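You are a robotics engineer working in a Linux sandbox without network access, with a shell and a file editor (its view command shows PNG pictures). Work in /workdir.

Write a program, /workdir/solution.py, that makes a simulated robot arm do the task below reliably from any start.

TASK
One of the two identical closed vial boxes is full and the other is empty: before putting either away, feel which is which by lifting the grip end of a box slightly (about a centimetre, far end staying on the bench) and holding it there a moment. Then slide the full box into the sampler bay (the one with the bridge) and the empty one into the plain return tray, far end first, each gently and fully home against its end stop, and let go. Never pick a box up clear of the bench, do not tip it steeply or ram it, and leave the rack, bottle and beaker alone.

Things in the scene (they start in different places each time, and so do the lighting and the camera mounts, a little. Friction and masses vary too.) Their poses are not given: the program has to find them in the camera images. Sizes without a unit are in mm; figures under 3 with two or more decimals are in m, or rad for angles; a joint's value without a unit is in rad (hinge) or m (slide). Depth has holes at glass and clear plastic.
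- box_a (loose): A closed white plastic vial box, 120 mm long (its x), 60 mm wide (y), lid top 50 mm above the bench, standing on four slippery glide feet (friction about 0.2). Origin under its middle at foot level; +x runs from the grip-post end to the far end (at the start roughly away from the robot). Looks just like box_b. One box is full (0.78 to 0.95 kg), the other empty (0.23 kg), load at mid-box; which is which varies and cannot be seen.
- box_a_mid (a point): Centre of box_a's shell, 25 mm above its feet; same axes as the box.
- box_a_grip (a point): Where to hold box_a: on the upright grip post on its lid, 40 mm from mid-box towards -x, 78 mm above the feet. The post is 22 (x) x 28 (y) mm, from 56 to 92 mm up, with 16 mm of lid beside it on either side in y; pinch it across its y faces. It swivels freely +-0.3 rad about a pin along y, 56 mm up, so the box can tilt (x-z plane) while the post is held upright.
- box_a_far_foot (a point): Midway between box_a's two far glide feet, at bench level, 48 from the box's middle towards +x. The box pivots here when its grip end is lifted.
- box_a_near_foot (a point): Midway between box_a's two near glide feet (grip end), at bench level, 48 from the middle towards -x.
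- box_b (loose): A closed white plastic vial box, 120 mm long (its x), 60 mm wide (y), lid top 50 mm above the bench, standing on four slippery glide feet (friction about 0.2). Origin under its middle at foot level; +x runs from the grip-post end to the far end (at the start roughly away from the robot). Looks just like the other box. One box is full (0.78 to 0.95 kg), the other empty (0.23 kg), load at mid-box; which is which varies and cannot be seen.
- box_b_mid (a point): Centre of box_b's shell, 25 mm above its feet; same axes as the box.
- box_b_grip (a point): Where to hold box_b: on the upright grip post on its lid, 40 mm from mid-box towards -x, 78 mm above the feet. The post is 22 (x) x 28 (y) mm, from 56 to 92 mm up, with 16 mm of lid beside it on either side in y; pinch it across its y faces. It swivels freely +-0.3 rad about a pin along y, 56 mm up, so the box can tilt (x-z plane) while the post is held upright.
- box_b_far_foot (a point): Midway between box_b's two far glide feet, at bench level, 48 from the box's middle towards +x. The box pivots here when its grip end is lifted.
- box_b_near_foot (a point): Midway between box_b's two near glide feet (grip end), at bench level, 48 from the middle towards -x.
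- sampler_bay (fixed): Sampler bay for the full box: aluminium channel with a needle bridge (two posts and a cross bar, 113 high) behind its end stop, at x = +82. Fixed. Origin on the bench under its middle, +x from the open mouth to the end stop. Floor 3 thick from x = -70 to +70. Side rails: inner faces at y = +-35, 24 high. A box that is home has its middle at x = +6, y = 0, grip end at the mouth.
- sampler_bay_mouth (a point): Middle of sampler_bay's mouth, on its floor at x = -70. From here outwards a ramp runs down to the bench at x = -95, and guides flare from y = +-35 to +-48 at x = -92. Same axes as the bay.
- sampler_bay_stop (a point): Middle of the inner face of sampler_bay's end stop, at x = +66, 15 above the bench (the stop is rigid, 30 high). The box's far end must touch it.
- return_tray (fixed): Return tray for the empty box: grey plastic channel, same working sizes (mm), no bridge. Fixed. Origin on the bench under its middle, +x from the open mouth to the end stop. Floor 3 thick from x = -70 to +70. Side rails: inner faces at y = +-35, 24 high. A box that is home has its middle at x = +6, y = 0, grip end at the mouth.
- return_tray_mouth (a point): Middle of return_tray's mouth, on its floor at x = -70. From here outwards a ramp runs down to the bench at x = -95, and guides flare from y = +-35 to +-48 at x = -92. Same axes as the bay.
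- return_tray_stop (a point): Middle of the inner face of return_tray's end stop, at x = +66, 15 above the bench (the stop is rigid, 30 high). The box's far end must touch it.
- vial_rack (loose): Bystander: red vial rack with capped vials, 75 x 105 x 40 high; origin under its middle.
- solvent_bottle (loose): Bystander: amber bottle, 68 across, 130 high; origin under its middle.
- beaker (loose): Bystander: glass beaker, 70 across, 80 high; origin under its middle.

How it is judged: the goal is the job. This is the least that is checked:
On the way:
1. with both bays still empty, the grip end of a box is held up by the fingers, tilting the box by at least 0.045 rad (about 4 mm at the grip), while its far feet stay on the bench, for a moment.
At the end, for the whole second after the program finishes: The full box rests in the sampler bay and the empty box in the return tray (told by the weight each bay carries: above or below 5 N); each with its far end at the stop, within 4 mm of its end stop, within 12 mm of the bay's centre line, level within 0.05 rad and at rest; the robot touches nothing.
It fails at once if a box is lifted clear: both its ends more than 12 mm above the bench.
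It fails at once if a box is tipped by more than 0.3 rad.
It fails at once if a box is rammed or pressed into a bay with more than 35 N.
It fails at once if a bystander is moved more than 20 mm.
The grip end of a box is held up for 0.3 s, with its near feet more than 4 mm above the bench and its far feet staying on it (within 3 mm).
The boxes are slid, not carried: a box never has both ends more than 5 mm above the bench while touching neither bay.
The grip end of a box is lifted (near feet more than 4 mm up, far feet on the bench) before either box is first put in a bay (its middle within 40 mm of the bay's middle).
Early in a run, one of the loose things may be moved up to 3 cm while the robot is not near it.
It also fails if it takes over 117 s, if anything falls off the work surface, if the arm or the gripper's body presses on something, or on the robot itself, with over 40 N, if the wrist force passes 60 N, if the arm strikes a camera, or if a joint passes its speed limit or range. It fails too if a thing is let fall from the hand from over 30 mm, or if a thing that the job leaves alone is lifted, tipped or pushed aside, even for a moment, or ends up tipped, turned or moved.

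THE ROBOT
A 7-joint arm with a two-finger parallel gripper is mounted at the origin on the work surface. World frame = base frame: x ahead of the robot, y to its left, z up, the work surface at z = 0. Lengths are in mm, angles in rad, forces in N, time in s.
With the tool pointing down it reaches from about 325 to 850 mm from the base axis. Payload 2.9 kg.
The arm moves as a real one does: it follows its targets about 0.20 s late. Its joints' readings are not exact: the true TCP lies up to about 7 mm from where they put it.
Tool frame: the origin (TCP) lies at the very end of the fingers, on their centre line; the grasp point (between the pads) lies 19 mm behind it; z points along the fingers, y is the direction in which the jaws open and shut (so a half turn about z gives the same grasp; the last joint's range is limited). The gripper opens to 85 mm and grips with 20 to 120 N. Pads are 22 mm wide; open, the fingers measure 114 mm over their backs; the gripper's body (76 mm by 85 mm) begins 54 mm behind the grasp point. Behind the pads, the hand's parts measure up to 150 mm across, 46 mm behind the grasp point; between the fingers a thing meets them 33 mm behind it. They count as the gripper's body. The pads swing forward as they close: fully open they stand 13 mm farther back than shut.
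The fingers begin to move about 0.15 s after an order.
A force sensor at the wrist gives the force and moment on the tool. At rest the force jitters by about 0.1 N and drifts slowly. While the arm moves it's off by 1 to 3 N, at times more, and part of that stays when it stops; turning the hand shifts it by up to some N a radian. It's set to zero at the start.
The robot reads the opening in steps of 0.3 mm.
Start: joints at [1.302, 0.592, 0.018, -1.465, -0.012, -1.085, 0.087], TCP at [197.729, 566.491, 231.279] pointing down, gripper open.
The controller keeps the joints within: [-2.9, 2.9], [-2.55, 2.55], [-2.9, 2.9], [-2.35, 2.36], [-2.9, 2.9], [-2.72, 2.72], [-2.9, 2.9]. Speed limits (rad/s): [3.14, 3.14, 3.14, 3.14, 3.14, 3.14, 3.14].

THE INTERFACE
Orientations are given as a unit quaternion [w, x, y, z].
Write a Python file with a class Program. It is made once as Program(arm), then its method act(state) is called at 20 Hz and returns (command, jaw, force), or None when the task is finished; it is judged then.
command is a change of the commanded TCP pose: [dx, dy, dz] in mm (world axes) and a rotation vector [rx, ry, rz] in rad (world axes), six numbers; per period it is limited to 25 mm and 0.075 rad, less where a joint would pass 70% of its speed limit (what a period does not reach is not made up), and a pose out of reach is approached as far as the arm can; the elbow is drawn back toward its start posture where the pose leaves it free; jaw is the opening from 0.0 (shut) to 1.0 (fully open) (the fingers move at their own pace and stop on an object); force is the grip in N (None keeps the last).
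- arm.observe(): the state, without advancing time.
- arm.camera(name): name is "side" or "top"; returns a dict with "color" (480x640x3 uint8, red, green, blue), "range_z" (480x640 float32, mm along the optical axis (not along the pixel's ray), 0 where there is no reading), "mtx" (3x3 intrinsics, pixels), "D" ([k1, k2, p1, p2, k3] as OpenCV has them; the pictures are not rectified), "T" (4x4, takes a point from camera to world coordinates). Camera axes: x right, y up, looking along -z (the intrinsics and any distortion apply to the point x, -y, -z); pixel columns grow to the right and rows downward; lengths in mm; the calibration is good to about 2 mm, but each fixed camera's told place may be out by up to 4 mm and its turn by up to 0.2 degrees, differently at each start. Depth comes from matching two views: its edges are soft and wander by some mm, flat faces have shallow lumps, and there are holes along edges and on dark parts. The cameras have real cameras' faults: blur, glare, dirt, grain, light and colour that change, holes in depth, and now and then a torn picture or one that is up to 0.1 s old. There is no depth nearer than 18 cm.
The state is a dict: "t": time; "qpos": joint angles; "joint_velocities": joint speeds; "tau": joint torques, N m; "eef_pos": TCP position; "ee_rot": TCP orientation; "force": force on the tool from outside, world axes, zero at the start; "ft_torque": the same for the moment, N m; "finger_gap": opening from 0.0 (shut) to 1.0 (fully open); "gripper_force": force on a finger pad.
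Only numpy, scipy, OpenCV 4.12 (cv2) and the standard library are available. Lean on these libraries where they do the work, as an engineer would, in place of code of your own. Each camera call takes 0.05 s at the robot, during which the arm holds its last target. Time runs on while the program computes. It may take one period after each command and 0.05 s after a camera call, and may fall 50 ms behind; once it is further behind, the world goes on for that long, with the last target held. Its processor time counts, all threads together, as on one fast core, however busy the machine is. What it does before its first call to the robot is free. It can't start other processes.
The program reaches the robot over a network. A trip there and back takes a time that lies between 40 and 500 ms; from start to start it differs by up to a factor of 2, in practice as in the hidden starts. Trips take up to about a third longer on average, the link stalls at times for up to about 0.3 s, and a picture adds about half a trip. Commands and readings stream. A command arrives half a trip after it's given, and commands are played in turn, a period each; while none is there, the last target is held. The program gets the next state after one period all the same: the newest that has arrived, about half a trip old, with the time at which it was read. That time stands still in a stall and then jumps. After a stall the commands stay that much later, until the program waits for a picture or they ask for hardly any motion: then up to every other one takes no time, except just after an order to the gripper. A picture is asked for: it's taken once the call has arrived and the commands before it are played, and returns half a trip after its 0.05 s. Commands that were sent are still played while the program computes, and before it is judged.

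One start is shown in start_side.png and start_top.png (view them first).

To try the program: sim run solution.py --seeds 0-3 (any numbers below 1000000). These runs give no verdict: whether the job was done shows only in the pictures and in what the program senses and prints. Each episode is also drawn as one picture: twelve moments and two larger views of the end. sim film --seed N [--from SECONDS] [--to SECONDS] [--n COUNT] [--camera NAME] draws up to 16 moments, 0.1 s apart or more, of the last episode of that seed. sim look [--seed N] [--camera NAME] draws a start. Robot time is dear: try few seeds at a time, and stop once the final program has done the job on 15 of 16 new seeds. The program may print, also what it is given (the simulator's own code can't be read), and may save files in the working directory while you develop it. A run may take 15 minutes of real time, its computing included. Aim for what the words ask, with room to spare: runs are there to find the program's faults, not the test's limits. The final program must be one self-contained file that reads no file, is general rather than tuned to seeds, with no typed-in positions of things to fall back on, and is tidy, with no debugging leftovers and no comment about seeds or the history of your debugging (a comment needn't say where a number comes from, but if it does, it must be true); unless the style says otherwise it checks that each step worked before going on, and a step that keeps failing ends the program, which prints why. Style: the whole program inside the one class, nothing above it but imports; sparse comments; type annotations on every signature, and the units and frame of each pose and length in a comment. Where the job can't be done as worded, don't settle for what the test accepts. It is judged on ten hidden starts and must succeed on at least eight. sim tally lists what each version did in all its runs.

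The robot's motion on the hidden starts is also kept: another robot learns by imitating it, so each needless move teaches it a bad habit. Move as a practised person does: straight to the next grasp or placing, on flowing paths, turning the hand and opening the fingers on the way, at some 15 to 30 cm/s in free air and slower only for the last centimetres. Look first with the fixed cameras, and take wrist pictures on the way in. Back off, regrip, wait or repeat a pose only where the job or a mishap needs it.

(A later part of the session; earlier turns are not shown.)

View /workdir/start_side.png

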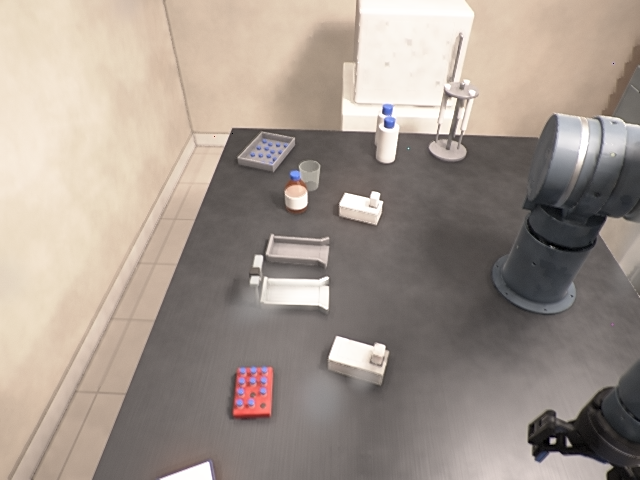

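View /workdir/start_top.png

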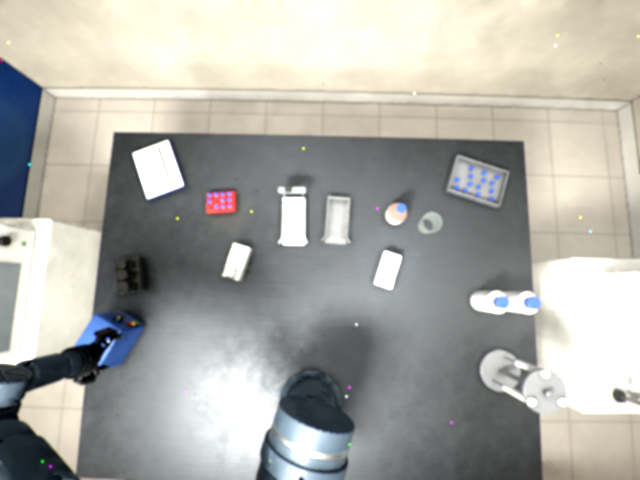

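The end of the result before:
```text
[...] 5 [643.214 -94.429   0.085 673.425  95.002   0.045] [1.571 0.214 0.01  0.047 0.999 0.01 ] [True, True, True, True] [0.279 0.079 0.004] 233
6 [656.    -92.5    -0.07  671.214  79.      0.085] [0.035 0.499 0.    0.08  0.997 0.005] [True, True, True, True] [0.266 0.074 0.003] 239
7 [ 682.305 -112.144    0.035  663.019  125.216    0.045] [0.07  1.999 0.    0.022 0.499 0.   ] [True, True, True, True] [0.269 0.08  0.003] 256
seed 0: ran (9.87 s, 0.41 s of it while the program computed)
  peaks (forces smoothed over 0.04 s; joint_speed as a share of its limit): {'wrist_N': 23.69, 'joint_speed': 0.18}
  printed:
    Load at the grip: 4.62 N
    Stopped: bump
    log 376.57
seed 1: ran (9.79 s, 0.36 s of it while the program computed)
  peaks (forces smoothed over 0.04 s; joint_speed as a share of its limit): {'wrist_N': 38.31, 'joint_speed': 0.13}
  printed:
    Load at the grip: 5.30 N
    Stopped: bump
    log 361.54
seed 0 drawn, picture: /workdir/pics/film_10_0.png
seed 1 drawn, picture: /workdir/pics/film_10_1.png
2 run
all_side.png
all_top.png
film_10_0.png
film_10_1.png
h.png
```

```bash
cd /workdir; cat > lg.py <<'E'
import pickle,sys,numpy as np
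log,shots,fits=pickle.load(open(f'data/r{sys.argv[1]}.pkl','rb'))
a,b,st=(float(x) for x in (sys.argv[2:]+['0','999','1'][len(sys.argv)-2:]))
f=lambda v,k='%6.1f':' '.join(k%x for x in v)
for k,s,p,r in fits: print(k,round(shots[k][1],2),len(s),f(p,'%.3f'),'->',f(r,'%.3f'))
for l in log[::int(st)]:
    if a<=l['t']<=b: print('%5.2f'%l['t'],f(l['hand'][:3]),'%.3f'%l['hand'][3],'|',f((l['meas']-l['hand'])[:3],'%5.1f'),'|',f(l['force'],'%5.1f'),'|',f(l['ft_torque'],'%5.2f'),'| %.1f %.0f'%(l['finger_gap']*85,l['gripper_force']),l['ph'][-16:], '%.2f'%l['cpu'] if l['cpu']>.02 else '')
E
python3 lg.py 361.54
```

View /workdir/pics/film_10_1.png

```text
1 0.82 7 656.000 88.000 0.000 -> 657.357 82.929 -0.020
1 0.82 7 648.000 -80.000 -0.060 -> 648.000 -80.000 -0.040
2 3.4 2 472.000 288.000 0.180 -> 470.143 287.143 0.260
2 3.4 2 472.000 -248.000 -0.180 -> 463.571 -253.571 -0.085
3 5.55 1 470.143 287.143 0.260 -> 470.643 286.286 0.255
 0.00  196.9  562.2  228.4 1.231 |  -1.3   1.5   0.4 |   0.0   0.0   0.0 |  0.00 -0.01  0.00 | 85.1 0 grasp/fly/follow 0.36
 1.01  198.2  560.7  228.0 1.225 |  -2.5   3.1   0.9 |  -0.1   0.0  -0.0 |  0.00  0.01  0.01 | 85.1 0 grasp/fly/follow 
 1.05  199.5  559.1  227.6 1.220 |  -3.8   4.6   1.4 |  -0.0  -0.0  -0.0 | -0.00 -0.00  0.00 | 85.1 0 grasp/fly/follow 
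 1.10  202.4  555.6  226.5 1.207 |  -6.7   8.1   2.4 |  -0.1   0.0  -0.0 |  0.00 -0.00 -0.00 | 85.1 0 grasp/fly/follow 
 1.21  206.1  551.2  225.2 1.191 | -10.4  12.6   3.7 |   0.1   0.1  -0.2 | -0.00  0.00  0.00 | 85.1 0 grasp/fly/follow 
 1.26  210.6  545.7  223.6 1.172 | -14.9  18.0   5.3 |  -0.0   0.2  -0.0 |  0.00  0.01 -0.01 | 85.1 0 grasp/fly/follow 
 1.32  216.0  539.2  221.7 1.149 | -20.3  24.5   7.3 |  -0.0  -0.0  -0.1 | -0.00  0.00 -0.00 | 85.1 0 grasp/fly/follow 
 1.37  222.2  531.8  219.5 1.123 | -26.5  31.9   9.5 |  -0.1   0.0   0.0 | -0.00  0.01 -0.00 | 85.1 0 grasp/fly/follow 
 1.38  229.2  523.3  216.9 1.093 | -33.5  40.4  12.0 |  -0.1   0.2   0.0 | -0.00  0.00 -0.01 | 85.1 0 grasp/fly/follow 
 1.43  237.0  514.0  214.1 1.060 | -41.3  49.8  14.9 |   0.2   0.1  -0.3 | -0.00  0.00 -0.00 | 82.6 0 grasp/fly/follow 
 1.52  244.9  504.5  211.2 1.026 | -48.7  58.9  18.1 |  -0.6   0.5  -0.1 |  0.03  0.05  0.00 | 69.4 0 grasp/fly/follow 
 1.57  252.8  494.9  208.3 0.992 | -55.0  67.6  21.7 |  -0.8   1.3  -0.1 |  0.05  0.05 -0.01 | 63.7 0 grasp/fly/follow 
 1.62  260.6  485.4  205.3 0.959 | -59.7  75.0  24.5 |  -1.6   2.5  -0.7 |  0.07  0.04  0.00 | 62.0 0 grasp/fly/follow 
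 1.65  268.5  475.9  202.3 0.925 | -65.0  82.0  26.7 |  -1.3   2.6  -0.1 |  0.05  0.03 -0.00 | 62.0 0 grasp/fly/follow 
 1.70  276.4  466.4  199.3 0.891 | -68.3  86.3  28.2 |  -1.6  -0.2  -0.6 |  0.03  0.03  0.00 | 62.0 0 grasp/fly/follow 
 1.77  284.3  456.9  196.2 0.858 | -69.0  87.4  28.8 |  -1.9   1.2   0.6 |  0.03  0.03 -0.00 | 62.0 0 grasp/fly/follow 
 1.82  292.2  447.5  193.1 0.824 | -70.7  89.8  29.8 |   0.1   2.1   1.1 |  0.02  0.03  0.01 | 62.0 0 grasp/fly/follow 
 1.86  300.0  438.0  190.0 0.791 | -72.8  92.8  30.9 |  -0.5   1.5   3.8 |  0.02  0.02  0.01 | 62.0 0 grasp/fly/follow 
 1.91  307.9  428.5  186.8 0.757 | -73.2  93.7  31.6 |   0.6   1.5   1.4 |  0.02  0.01 -0.00 | 62.0 0 grasp/fly/follow 
 1.97  315.8  419.1  183.5 0.724 | -72.0  92.5  31.7 |  -0.5   1.9   0.7 | -0.00  0.00  0.00 | 62.0 0 grasp/fly/follow 
 2.02  323.6  409.6  180.3 0.690 | -71.9  92.7  32.2 |  -0.7  -0.1  -0.6 | -0.00  0.01  0.00 | 62.0 0 grasp/fly/follow 
 2.04  331.5  400.2  176.9 0.657 | -75.8  97.5  34.1 |  -0.9   0.5   0.6 | -0.01  0.00  0.01 | 62.0 0 grasp/fly/follow 
 2.09  339.3  390.7  173.5 0.623 | -75.8  97.6  34.6 |   0.9   0.3  -0.5 | -0.01  0.00  0.00 | 62.0 0 grasp/fly/follow 
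 2.15  347.1  381.3  170.0 0.590 | -74.5  96.1  34.6 |   0.3   2.4  -0.7 | -0.01  0.00  0.00 | 62.0 0 grasp/fly/follow 
 2.20  354.9  371.9  166.4 0.557 | -74.5  96.1  35.1 |   1.2   1.8  -2.2 | -0.01  0.00  0.00 | 62.0 0 grasp/fly/follow 
 2.23  362.7  362.5  162.7 0.523 | -78.4 100.8  37.4 |   2.8   1.2  -0.9 | -0.02  0.01  0.00 | 62.0 0 grasp/fly/follow 
 2.27  370.4  353.2  158.9 0.490 | -78.3 101.0  38.7 |   1.9   0.7   1.3 | -0.01  0.01  0.01 | 62.0 0 grasp/fly/follow 
 2.38  378.2  343.9  154.9 0.457 | -70.0  92.1  38.2 |  -0.2   0.6   1.3 | -0.02  0.01 -0.00 | 62.0 0 grasp/fly/follow 
 2.42  385.9  334.6  150.8 0.424 | -71.1  93.8  40.7 |  -0.2  -1.6   0.9 | -0.01  0.01  0.01 | 62.0 0 grasp/fly/follow 
 2.47  393.6  325.3  146.5 0.392 | -70.6  94.1  43.2 |  -0.1  -0.9   0.2 | -0.02  0.01  0.01 | 62.0 0 grasp/fly/follow 
 2.49  401.0  316.3  141.9 0.360 | -74.0  98.6  46.7 |   0.6   0.9   0.4 | -0.01  0.00  0.00 | 62.0 0 grasp/fly/follow 
 2.54  407.7  308.3  137.5 0.331 | -72.7  97.5  48.2 |  -0.8   0.8   0.5 | -0.01 -0.00  0.01 | 62.0 0 grasp/fly/follow 
 2.59  413.6  301.3  133.2 0.306 | -70.7  95.1  49.0 |  -0.1   1.5   0.2 | -0.03  0.01  0.00 | 62.0 0 grasp/fly/follow 
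 2.64  418.5  295.3  129.1 0.285 | -67.9  91.6  49.6 |   0.7   0.4   1.0 | -0.01  0.01 -0.00 | 62.0 0 grasp/fly/follow 
 2.72  422.5  290.5  125.1 0.268 | -60.2  82.4  47.9 |   0.1  -1.9   1.3 | -0.02  0.01  0.00 | 62.0 0 grasp/fly/follow 
 2.77  425.6  286.8  121.3 0.255 | -55.5  76.7  47.9 |  -1.6   0.2   1.2 | -0.01  0.01  0.00 | 62.0 0 grasp/fly/follow 
 2.82  427.7  284.3  117.8 0.246 | -49.8  70.0  47.5 |  -1.5  -0.8   2.2 | -0.02  0.01  0.00 | 62.0 0 grasp/fly/follow 
 2.88  428.8  282.9  114.8 0.242 | -42.1  60.6  45.9 |  -0.6   0.8  -0.6 | -0.06 -0.02 -0.00 | 62.0 0 grasp/fly/follow 
 2.92  429.1  282.5  112.7 0.240 | -35.6  52.7  44.1 |  -1.6  -0.5   0.8 | -0.03  0.01  0.00 | 62.0 0 grasp/fly/follow 
 2.94  429.1  282.5  112.0 0.240 | -33.4  50.1  43.5 |  -1.6  -1.0   1.1 | -0.02  0.01  0.00 | 62.0 0 grasp/fly/follow 
 2.98  429.4  281.9  112.0 0.242 | -29.1  45.4  40.9 |  -2.5   0.1  -0.4 | -0.01  0.00 -0.00 | 62.0 0 grasp/follow 0.08
 3.53  430.1  280.2  112.0 0.248 |   1.4   4.7   3.9 |  -1.5   0.2  -0.3 |  0.01  0.02  0.00 | 62.0 0 grasp/follow 
 3.58  430.9  278.4  111.7 0.255 |   0.6   7.0   4.0 |  -0.7  -0.0  -0.5 | -0.00  0.01 -0.00 | 62.0 0 grasp/follow 
 3.63  431.2  277.5  110.4 0.258 |   0.3   8.1   5.2 |  -0.3   0.1  -0.3 | -0.01  0.01  0.00 | 62.0 0 grasp/follow 
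 3.68  431.4  277.1  107.6 0.259 |   0.1   8.6   8.0 |  -0.5  -0.0  -0.2 | -0.00  0.00  0.01 | 62.0 0 grasp/follow 
 3.73  431.4  277.0  103.3 0.260 |  -0.0   8.8  12.1 |  -0.5   0.0  -0.2 | -0.00  0.00  0.00 | 62.0 0 grasp/follow 
 3.79  431.5  276.9   98.1 0.260 |  -0.1   8.9  17.3 |  -0.3   0.2  -0.2 | -0.01  0.02  0.00 | 62.0 0 grasp/follow 
 3.84  431.5  276.9   92.9 0.260 |  -0.2   9.0  22.3 |  -0.5   0.2  -0.1 | -0.00  0.02  0.01 | 62.0 0 grasp/follow 
 3.88  431.5  276.9   87.6 0.260 |  -0.3   8.9  27.3 |  -0.7   0.4  -0.4 |  0.00  0.01  0.01 | 62.0 0 grasp/follow 
 3.92  431.5  276.9   82.4 0.260 |  -0.5   8.5  32.0 |  -1.2   0.2  -0.7 |  0.00  0.01 -0.01 | 62.0 0 grasp/follow 
 3.98  431.5  276.9   77.1 0.260 |  -0.6   7.3  36.2 |  -1.2   0.7  -0.4 |  0.01  0.02  0.00 | 62.0 0 grasp/follow 
 4.03  431.5  276.9   71.9 0.260 |   0.1   5.7  40.6 |  -0.8   0.4  -0.5 | -0.02  0.01  0.00 | 62.0 0 grasp/follow 
 4.06  431.5  276.9   67.2 0.260 |   0.5   5.0  45.0 |  -0.1   0.2   0.2 | -0.04  0.01  0.01 | 62.0 0 grasp/follow 
 4.11  431.5  276.9   63.8 0.260 |   1.5   4.3  47.4 |  -0.3  -0.1   0.4 | -0.02  0.00  0.01 | 62.0 0 grasp/follow 
 4.18  431.5  276.9   62.1 0.260 |   2.6   4.1  45.3 |  -0.7  -0.2   0.8 | -0.01 -0.01 -0.00 | 62.0 0 grasp/follow 
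 4.23  431.5  276.9   61.0 0.260 |   2.4   3.8  42.2 |  -0.0  -0.6  -0.5 | -0.01  0.00 -0.01 | 62.0 0 grasp/follow 
 4.28  431.5  276.9   61.0 0.260 |   2.0   3.4  37.9 |  -0.3   0.0  -0.3 | -0.02  0.02  0.01 | 62.0 0 grasp/pinch/wait 
 4.33  431.5  276.9   61.0 0.260 |   1.9   3.2  33.5 |  -0.8  -0.5   1.1 | -0.01  0.01  0.00 | 62.0 0 grasp/pinch/wait 
 4.38  431.5  276.9   61.0 0.260 |   2.0   3.1  28.8 |  -0.4   0.4   1.2 | -0.01  0.01  0.00 | 62.0 0 grasp/pinch 
 4.43  431.5  276.9   61.0 0.260 |   2.0   3.0  23.9 |  -0.5  -0.4   0.8 | -0.01  0.01 -0.01 | 62.0 0 grasp/pinch 
 4.48  431.5  276.9   61.0 0.260 |   2.0   2.9  18.8 |  -0.7   0.4   0.5 | -0.01 -0.00  0.00 | 62.0 0 grasp/pinch 
 4.53  431.5  276.9   61.0 0.260 |   1.8   2.8  14.7 |   1.1   0.4   0.4 | -0.01 -0.00 -0.00 | 62.0 0 grasp/pinch 
 4.58  431.5  276.9   61.0 0.260 |   1.5   2.5  10.2 |   0.3  -0.2   0.5 | -0.00  0.01  0.00 | 62.0 0 grasp/pinch 
 4.63  431.5  276.9   61.0 0.260 |   1.3   2.3   6.3 |   0.8   0.0  -0.4 | -0.01  0.00 -0.01 | 62.0 0 grasp/pinch 
 4.68  431.5  276.9   61.0 0.260 |   1.2   2.2   4.1 |  -0.2  -0.5  -0.7 | -0.02  0.01  0.01 | 62.0 0 grasp/pinch 
 4.72  431.5  276.9   61.0 0.260 |   1.3   2.2   3.3 |  -0.4  -0.3  -0.4 | -0.01  0.01 -0.00 | 62.0 0 grasp/pinch 
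 4.77  431.5  276.9   61.0 0.260 |   1.6   2.3   2.8 |  -0.4  -0.0  -0.2 | -0.01  0.01  0.00 | 62.0 0 grasp/pinch 
 4.82  431.5  276.9   61.0 0.260 |   2.0   2.6   2.7 |  -0.5   0.2  -0.1 | -0.01 -0.01  0.00 | 60.6 0 grasp/pinch 
 4.87  431.5  276.9   61.0 0.260 |   2.1   2.6   2.4 |  -0.2   0.1  -0.0 | -0.00 -0.00 -0.00 | 53.7 0 grasp/pinch 
 4.92  431.5  276.9   61.0 0.260 |   1.9   2.5   2.0 |  -0.6   0.0  -0.4 | -0.01  0.01 -0.00 | 46.6 0 grasp/pinch 
 4.98  431.5  276.9   61.0 0.260 |   1.8   2.5   1.8 |  -0.8  -0.4   0.3 | -0.01  0.00 -0.00 | 36.6 0 grasp/pinch 
 5.03  431.5  276.9   61.0 0.260 |   1.7   2.5   1.5 |  -1.4   2.7   0.6 |  0.52  0.17  0.02 | 28.9 1 grasp/pinch 
 5.08  431.5  276.9   61.0 0.260 |   1.7   2.5   1.5 |  -1.0   0.6   4.9 |  0.10  0.03  0.01 | 27.4 34 grasp/pinch 
 5.13  431.9  277.0   61.6 0.260 |   1.4   2.3   0.9 |  -1.5   1.1  10.3 |  0.23  0.30 -0.03 | 27.4 34 weigh/follow 0.02
 5.60  432.5  277.1   62.5 0.260 |   0.8   2.1  -0.5 |  -6.7   2.2  34.5 |  0.50  1.46 -0.04 | 27.4 37 weigh/follow 
 5.66  433.2  277.3   63.5 0.260 |   0.2   1.9  -1.5 |  -6.8   2.4  36.3 |  0.57  1.48 -0.04 | 27.4 37 weigh/follow 
 5.70  433.9  277.5   64.5 0.260 |  -0.5   1.7  -2.5 |  -6.6   2.4  35.9 |  0.57  1.45 -0.04 | 27.4 37 weigh/follow 
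 5.75  434.5  277.7   65.5 0.260 |  -1.2   1.5  -3.5 |  -6.7   2.5  36.4 |  0.56  1.48 -0.04 | 27.4 37 weigh/follow 
 5.82  435.2  277.8   66.5 0.260 |  -1.8   1.3  -4.5 |  -6.7   2.4  36.4 |  0.55  1.47 -0.05 | 27.4 37 weigh/follow 
 5.87  435.9  278.0   67.5 0.260 |  -2.5   1.2  -5.5 |  -6.6   2.5  36.7 |  0.56  1.49 -0.05 | 27.4 37 weigh/follow 
 5.91  436.5  278.2   68.5 0.260 |  -3.2   1.0  -6.5 |  -7.1   2.5  36.9 |  0.58  1.54 -0.05 | 27.4 37 weigh/follow 
 5.96  437.2  278.4   69.5 0.260 |  -3.8   0.8  -7.5 |  -7.6   2.6  37.8 |  0.60  1.65 -0.04 | 27.4 38 weigh/follow 
 6.02  437.9  278.6   70.4 0.260 |  -4.4   0.5  -8.4 |  -7.7   2.7  34.8 |  0.60  1.70 -0.02 | 27.4 37 weigh/follow 
 6.07  438.3  278.7   71.0 0.260 |  -4.7   0.4  -8.9 |  -6.9   1.8  27.2 |  0.49  1.49  0.01 | 27.4 36 weigh/follow 
 6.12  438.3  278.7   71.0 0.260 |  -4.4   0.3  -8.8 |  -6.0   1.7  19.9 |  0.36  1.27  0.04 | 27.4 36 weigh/wait 
 6.16  438.3  278.7   71.0 0.260 |  -4.2   0.1  -8.7 |  -4.7   1.1  14.4 |  0.29  1.04  0.04 | 27.4 35 weigh/wait 
 6.20  438.3  278.7   71.0 0.260 |  -3.9   0.0  -8.6 |  -4.3   1.2  10.5 |  0.25  0.81  0.04 | 27.4 35 weigh/wait 
 6.25  438.3  278.7   71.0 0.260 |  -3.5  -0.1  -8.5 |  -3.1   1.1   5.5 |  0.21  0.58  0.03 | 27.4 34 weigh/wait 
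 6.32  438.3  278.7   71.0 0.260 |  -3.0  -0.4  -8.3 |  -0.9   1.1  -3.2 |  0.32  0.02  0.05 | 27.4 33 weigh/wait 
 6.34  438.3  278.7   71.0 0.260 |  -3.1  -0.5  -8.2 |   0.7   1.6  -6.4 |  0.32 -0.34  0.03 | 27.4 33 weigh/wait 
 6.38  438.3  278.7   71.0 0.260 |  -3.9  -1.4  -7.6 |  -1.1   0.3  -6.6 |  0.11 -0.06  0.02 | 27.4 33 weigh/wait 
 6.43  438.3  278.7   71.0 0.260 |  -3.9  -1.7  -6.0 |  -1.2  -0.4  -4.7 | -0.14  0.18 -0.02 | 27.4 32 weigh/wait 
 6.51  438.3  278.7   71.0 0.260 |  -1.4  -0.4  -2.7 |  -0.9  -1.4  -4.6 | -0.17  0.12 -0.04 | 27.4 32 weigh/wait 
 6.56  438.3  278.7   71.0 0.260 |   0.3   0.8  -0.9 |  -0.6  -0.1  -4.4 | -0.13 -0.02 -0.04 | 27.4 32 weigh/wait 
 6.61  438.3  278.7   71.0 0.260 |   1.3   1.7   0.4 |  -0.3  -0.3  -5.6 | -0.13 -0.09 -0.04 | 27.4 32 weigh 
 6.65  438.3  278.7   71.0 0.260 |   1.7   2.1   1.1 |   0.0  -0.7  -5.3 | -0.10 -0.13 -0.04 | 27.4 32 weigh 
 6.70  438.3  278.7   71.0 0.260 |   1.8   2.3   1.5 |  -0.4  -0.8  -5.3 | -0.07 -0.13 -0.02 | 27.4 32 weigh 
 6.75  438.3  278.7   71.0 0.260 |   1.8   2.5   1.7 |   0.1  -0.1  -5.5 | -0.07 -0.12 -0.03 | 27.4 32 weigh 
 6.80  438.3  278.7   71.0 0.260 |   1.8   2.5   1.8 |  -0.3  -0.1  -6.0 | -0.08 -0.11 -0.03 | 27.4 32 weigh 
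 6.87  438.3  278.7   71.0 0.260 |   1.9   2.6   1.9 |  -0.1  -0.3  -5.6 | -0.11 -0.09 -0.04 | 27.4 32 weigh 
 6.90  438.3  278.7   71.0 0.260 |   1.9   2.6   2.0 |  -0.3  -0.5  -5.5 | -0.12 -0.08 -0.04 | 27.4 32 weigh 
 6.95  438.3  278.7   71.0 0.260 |   2.0   2.7   2.1 |  -0.6  -0.5  -5.4 | -0.16 -0.04 -0.04 | 27.4 32 weigh 
 7.03  437.8  278.6   70.5 0.260 |   2.6   2.9   2.8 |  -0.8  -0.7  -5.0 | -0.20  0.01 -0.04 | 27.4 32 weigh/follow 
 7.08  437.0  278.3   69.3 0.260 |   3.5   3.2   4.0 |  -0.8  -0.7  -4.6 | -0.19  0.04 -0.05 | 27.4 32 weigh/follow 
 7.11  436.1  278.1   68.2 0.260 |   4.4   3.5   5.2 |  -0.9  -0.3  -4.8 | -0.18  0.05 -0.04 | 27.4 32 weigh/follow 
 7.16  435.3  277.9   67.1 0.260 |   5.4   3.9   6.5 |  -0.9  -0.4  -5.2 | -0.18  0.05 -0.05 | 27.4 32 weigh/follow 
 7.22  434.4  277.6   65.9 0.260 |   6.4   4.2   7.7 |  -0.9  -0.5  -5.0 | -0.17  0.07 -0.05 | 27.4 32 weigh/follow 
 7.27  433.6  277.4   64.8 0.260 |   7.4   4.6   8.9 |  -0.9  -0.9  -4.9 | -0.17  0.07 -0.03 | 27.4 32 weigh/follow 
 7.31  432.7  277.2   63.7 0.260 |   8.3   4.9  10.1 |  -1.1  -0.7  -4.6 | -0.17  0.08 -0.03 | 27.4 32 weigh/follow 
 7.36  431.9  277.0   62.5 0.260 |   9.3   5.2  11.3 |  -1.4  -0.7  -4.6 | -0.16  0.09 -0.04 | 27.4 32 weigh/follow 
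 7.40  431.5  276.9   62.0 0.260 |   9.8   5.4  11.9 |  -1.0  -0.8  -4.8 | -0.17  0.09 -0.03 | 27.4 32 weigh/follow 
 7.45  431.4  276.1   62.0 0.259 |   9.9   6.3  11.9 |  -0.8  -0.8  -4.6 | -0.18  0.07 -0.04 | 27.4 32 /slide_in/follow 
 7.49  431.3  273.9   62.0 0.258 |  10.0   8.6  11.9 |  -0.7  -1.0  -4.8 | -0.21  0.02 -0.05 | 27.4 32 /slide_in/follow 
 7.54  431.0  270.3   62.0 0.254 |  10.2  12.5  11.7 |  -0.4  -0.7  -5.0 | -0.19 -0.10 -0.06 | 27.4 32 /slide_in/follow 
 7.58  430.6  265.2   62.0 0.250 |   9.9  17.5  11.5 |   0.6   0.8  -5.3 |  0.12 -0.26  0.01 | 27.4 32 /slide_in/follow 
 7.63  430.2  258.6   62.0 0.245 |   8.4  23.2  10.6 |  -1.1   0.2  -5.4 |  0.08 -0.06  0.03 | 27.4 32 /slide_in/follow 
 7.72  429.7  250.7   62.0 0.238 |   7.4  30.0   8.6 |  -1.0   0.0  -4.7 |  0.06  0.13  0.04 | 27.4 33 /slide_in/follow 
 7.78  429.1  242.3   62.0 0.231 |   7.6  38.0   7.8 |  -1.1   0.0  -4.2 |  0.07  0.12  0.04 | 27.4 33 /slide_in/follow 
 7.82  428.7  234.0   62.0 0.224 |   7.7  46.1   7.2 |  -1.5   0.5  -3.8 |  0.08  0.10  0.05 | 27.4 33 /slide_in/follow 
 7.87  428.2  225.6   62.0 0.217 |   7.8  54.2   6.6 |  -1.3   0.6  -5.0 |  0.10  0.08  0.05 | 27.4 33 /slide_in/follow 
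 7.91  427.7  217.3   62.0 0.210 |   8.0  62.4   6.2 |  -0.7   0.5  -4.8 |  0.14  0.03  0.05 | 27.4 33 /slide_in/follow 
 7.91  427.3  208.9   62.0 0.203 |   8.4  70.8   6.2 |  -0.7   0.5  -4.8 |  0.14  0.03  0.05 | 27.4 33 /slide_in/follow 
 7.95  426.9  200.6   62.0 0.195 |   8.5  78.9   5.7 |   0.4   1.2  -4.9 |  0.19 -0.08  0.05 | 27.4 33 /slide_in/follow 
 8.06  426.6  192.2   62.0 0.188 |   7.1  83.1   3.7 |  -1.5   4.4  -5.0 |  0.51  0.00  0.12 | 27.4 33 /slide_in/follow 
 8.09  426.2  183.9   62.0 0.181 |   6.8  88.4   2.7 |  -0.9   3.0  -5.2 |  0.52 -0.00  0.12 | 27.4 33 /slide_in/follow 
 8.14  425.9  175.5   62.0 0.174 |   6.0  90.7   0.9 |  -0.1   2.0  -4.5 |  0.47 -0.05  0.12 | 27.4 33 /slide_in/follow 
 8.22  425.9  175.5   62.0 0.174 |   6.2  83.5   0.3 |   1.0  12.5  13.2 |  2.65 -0.21  0.16 | 27.4 36
```

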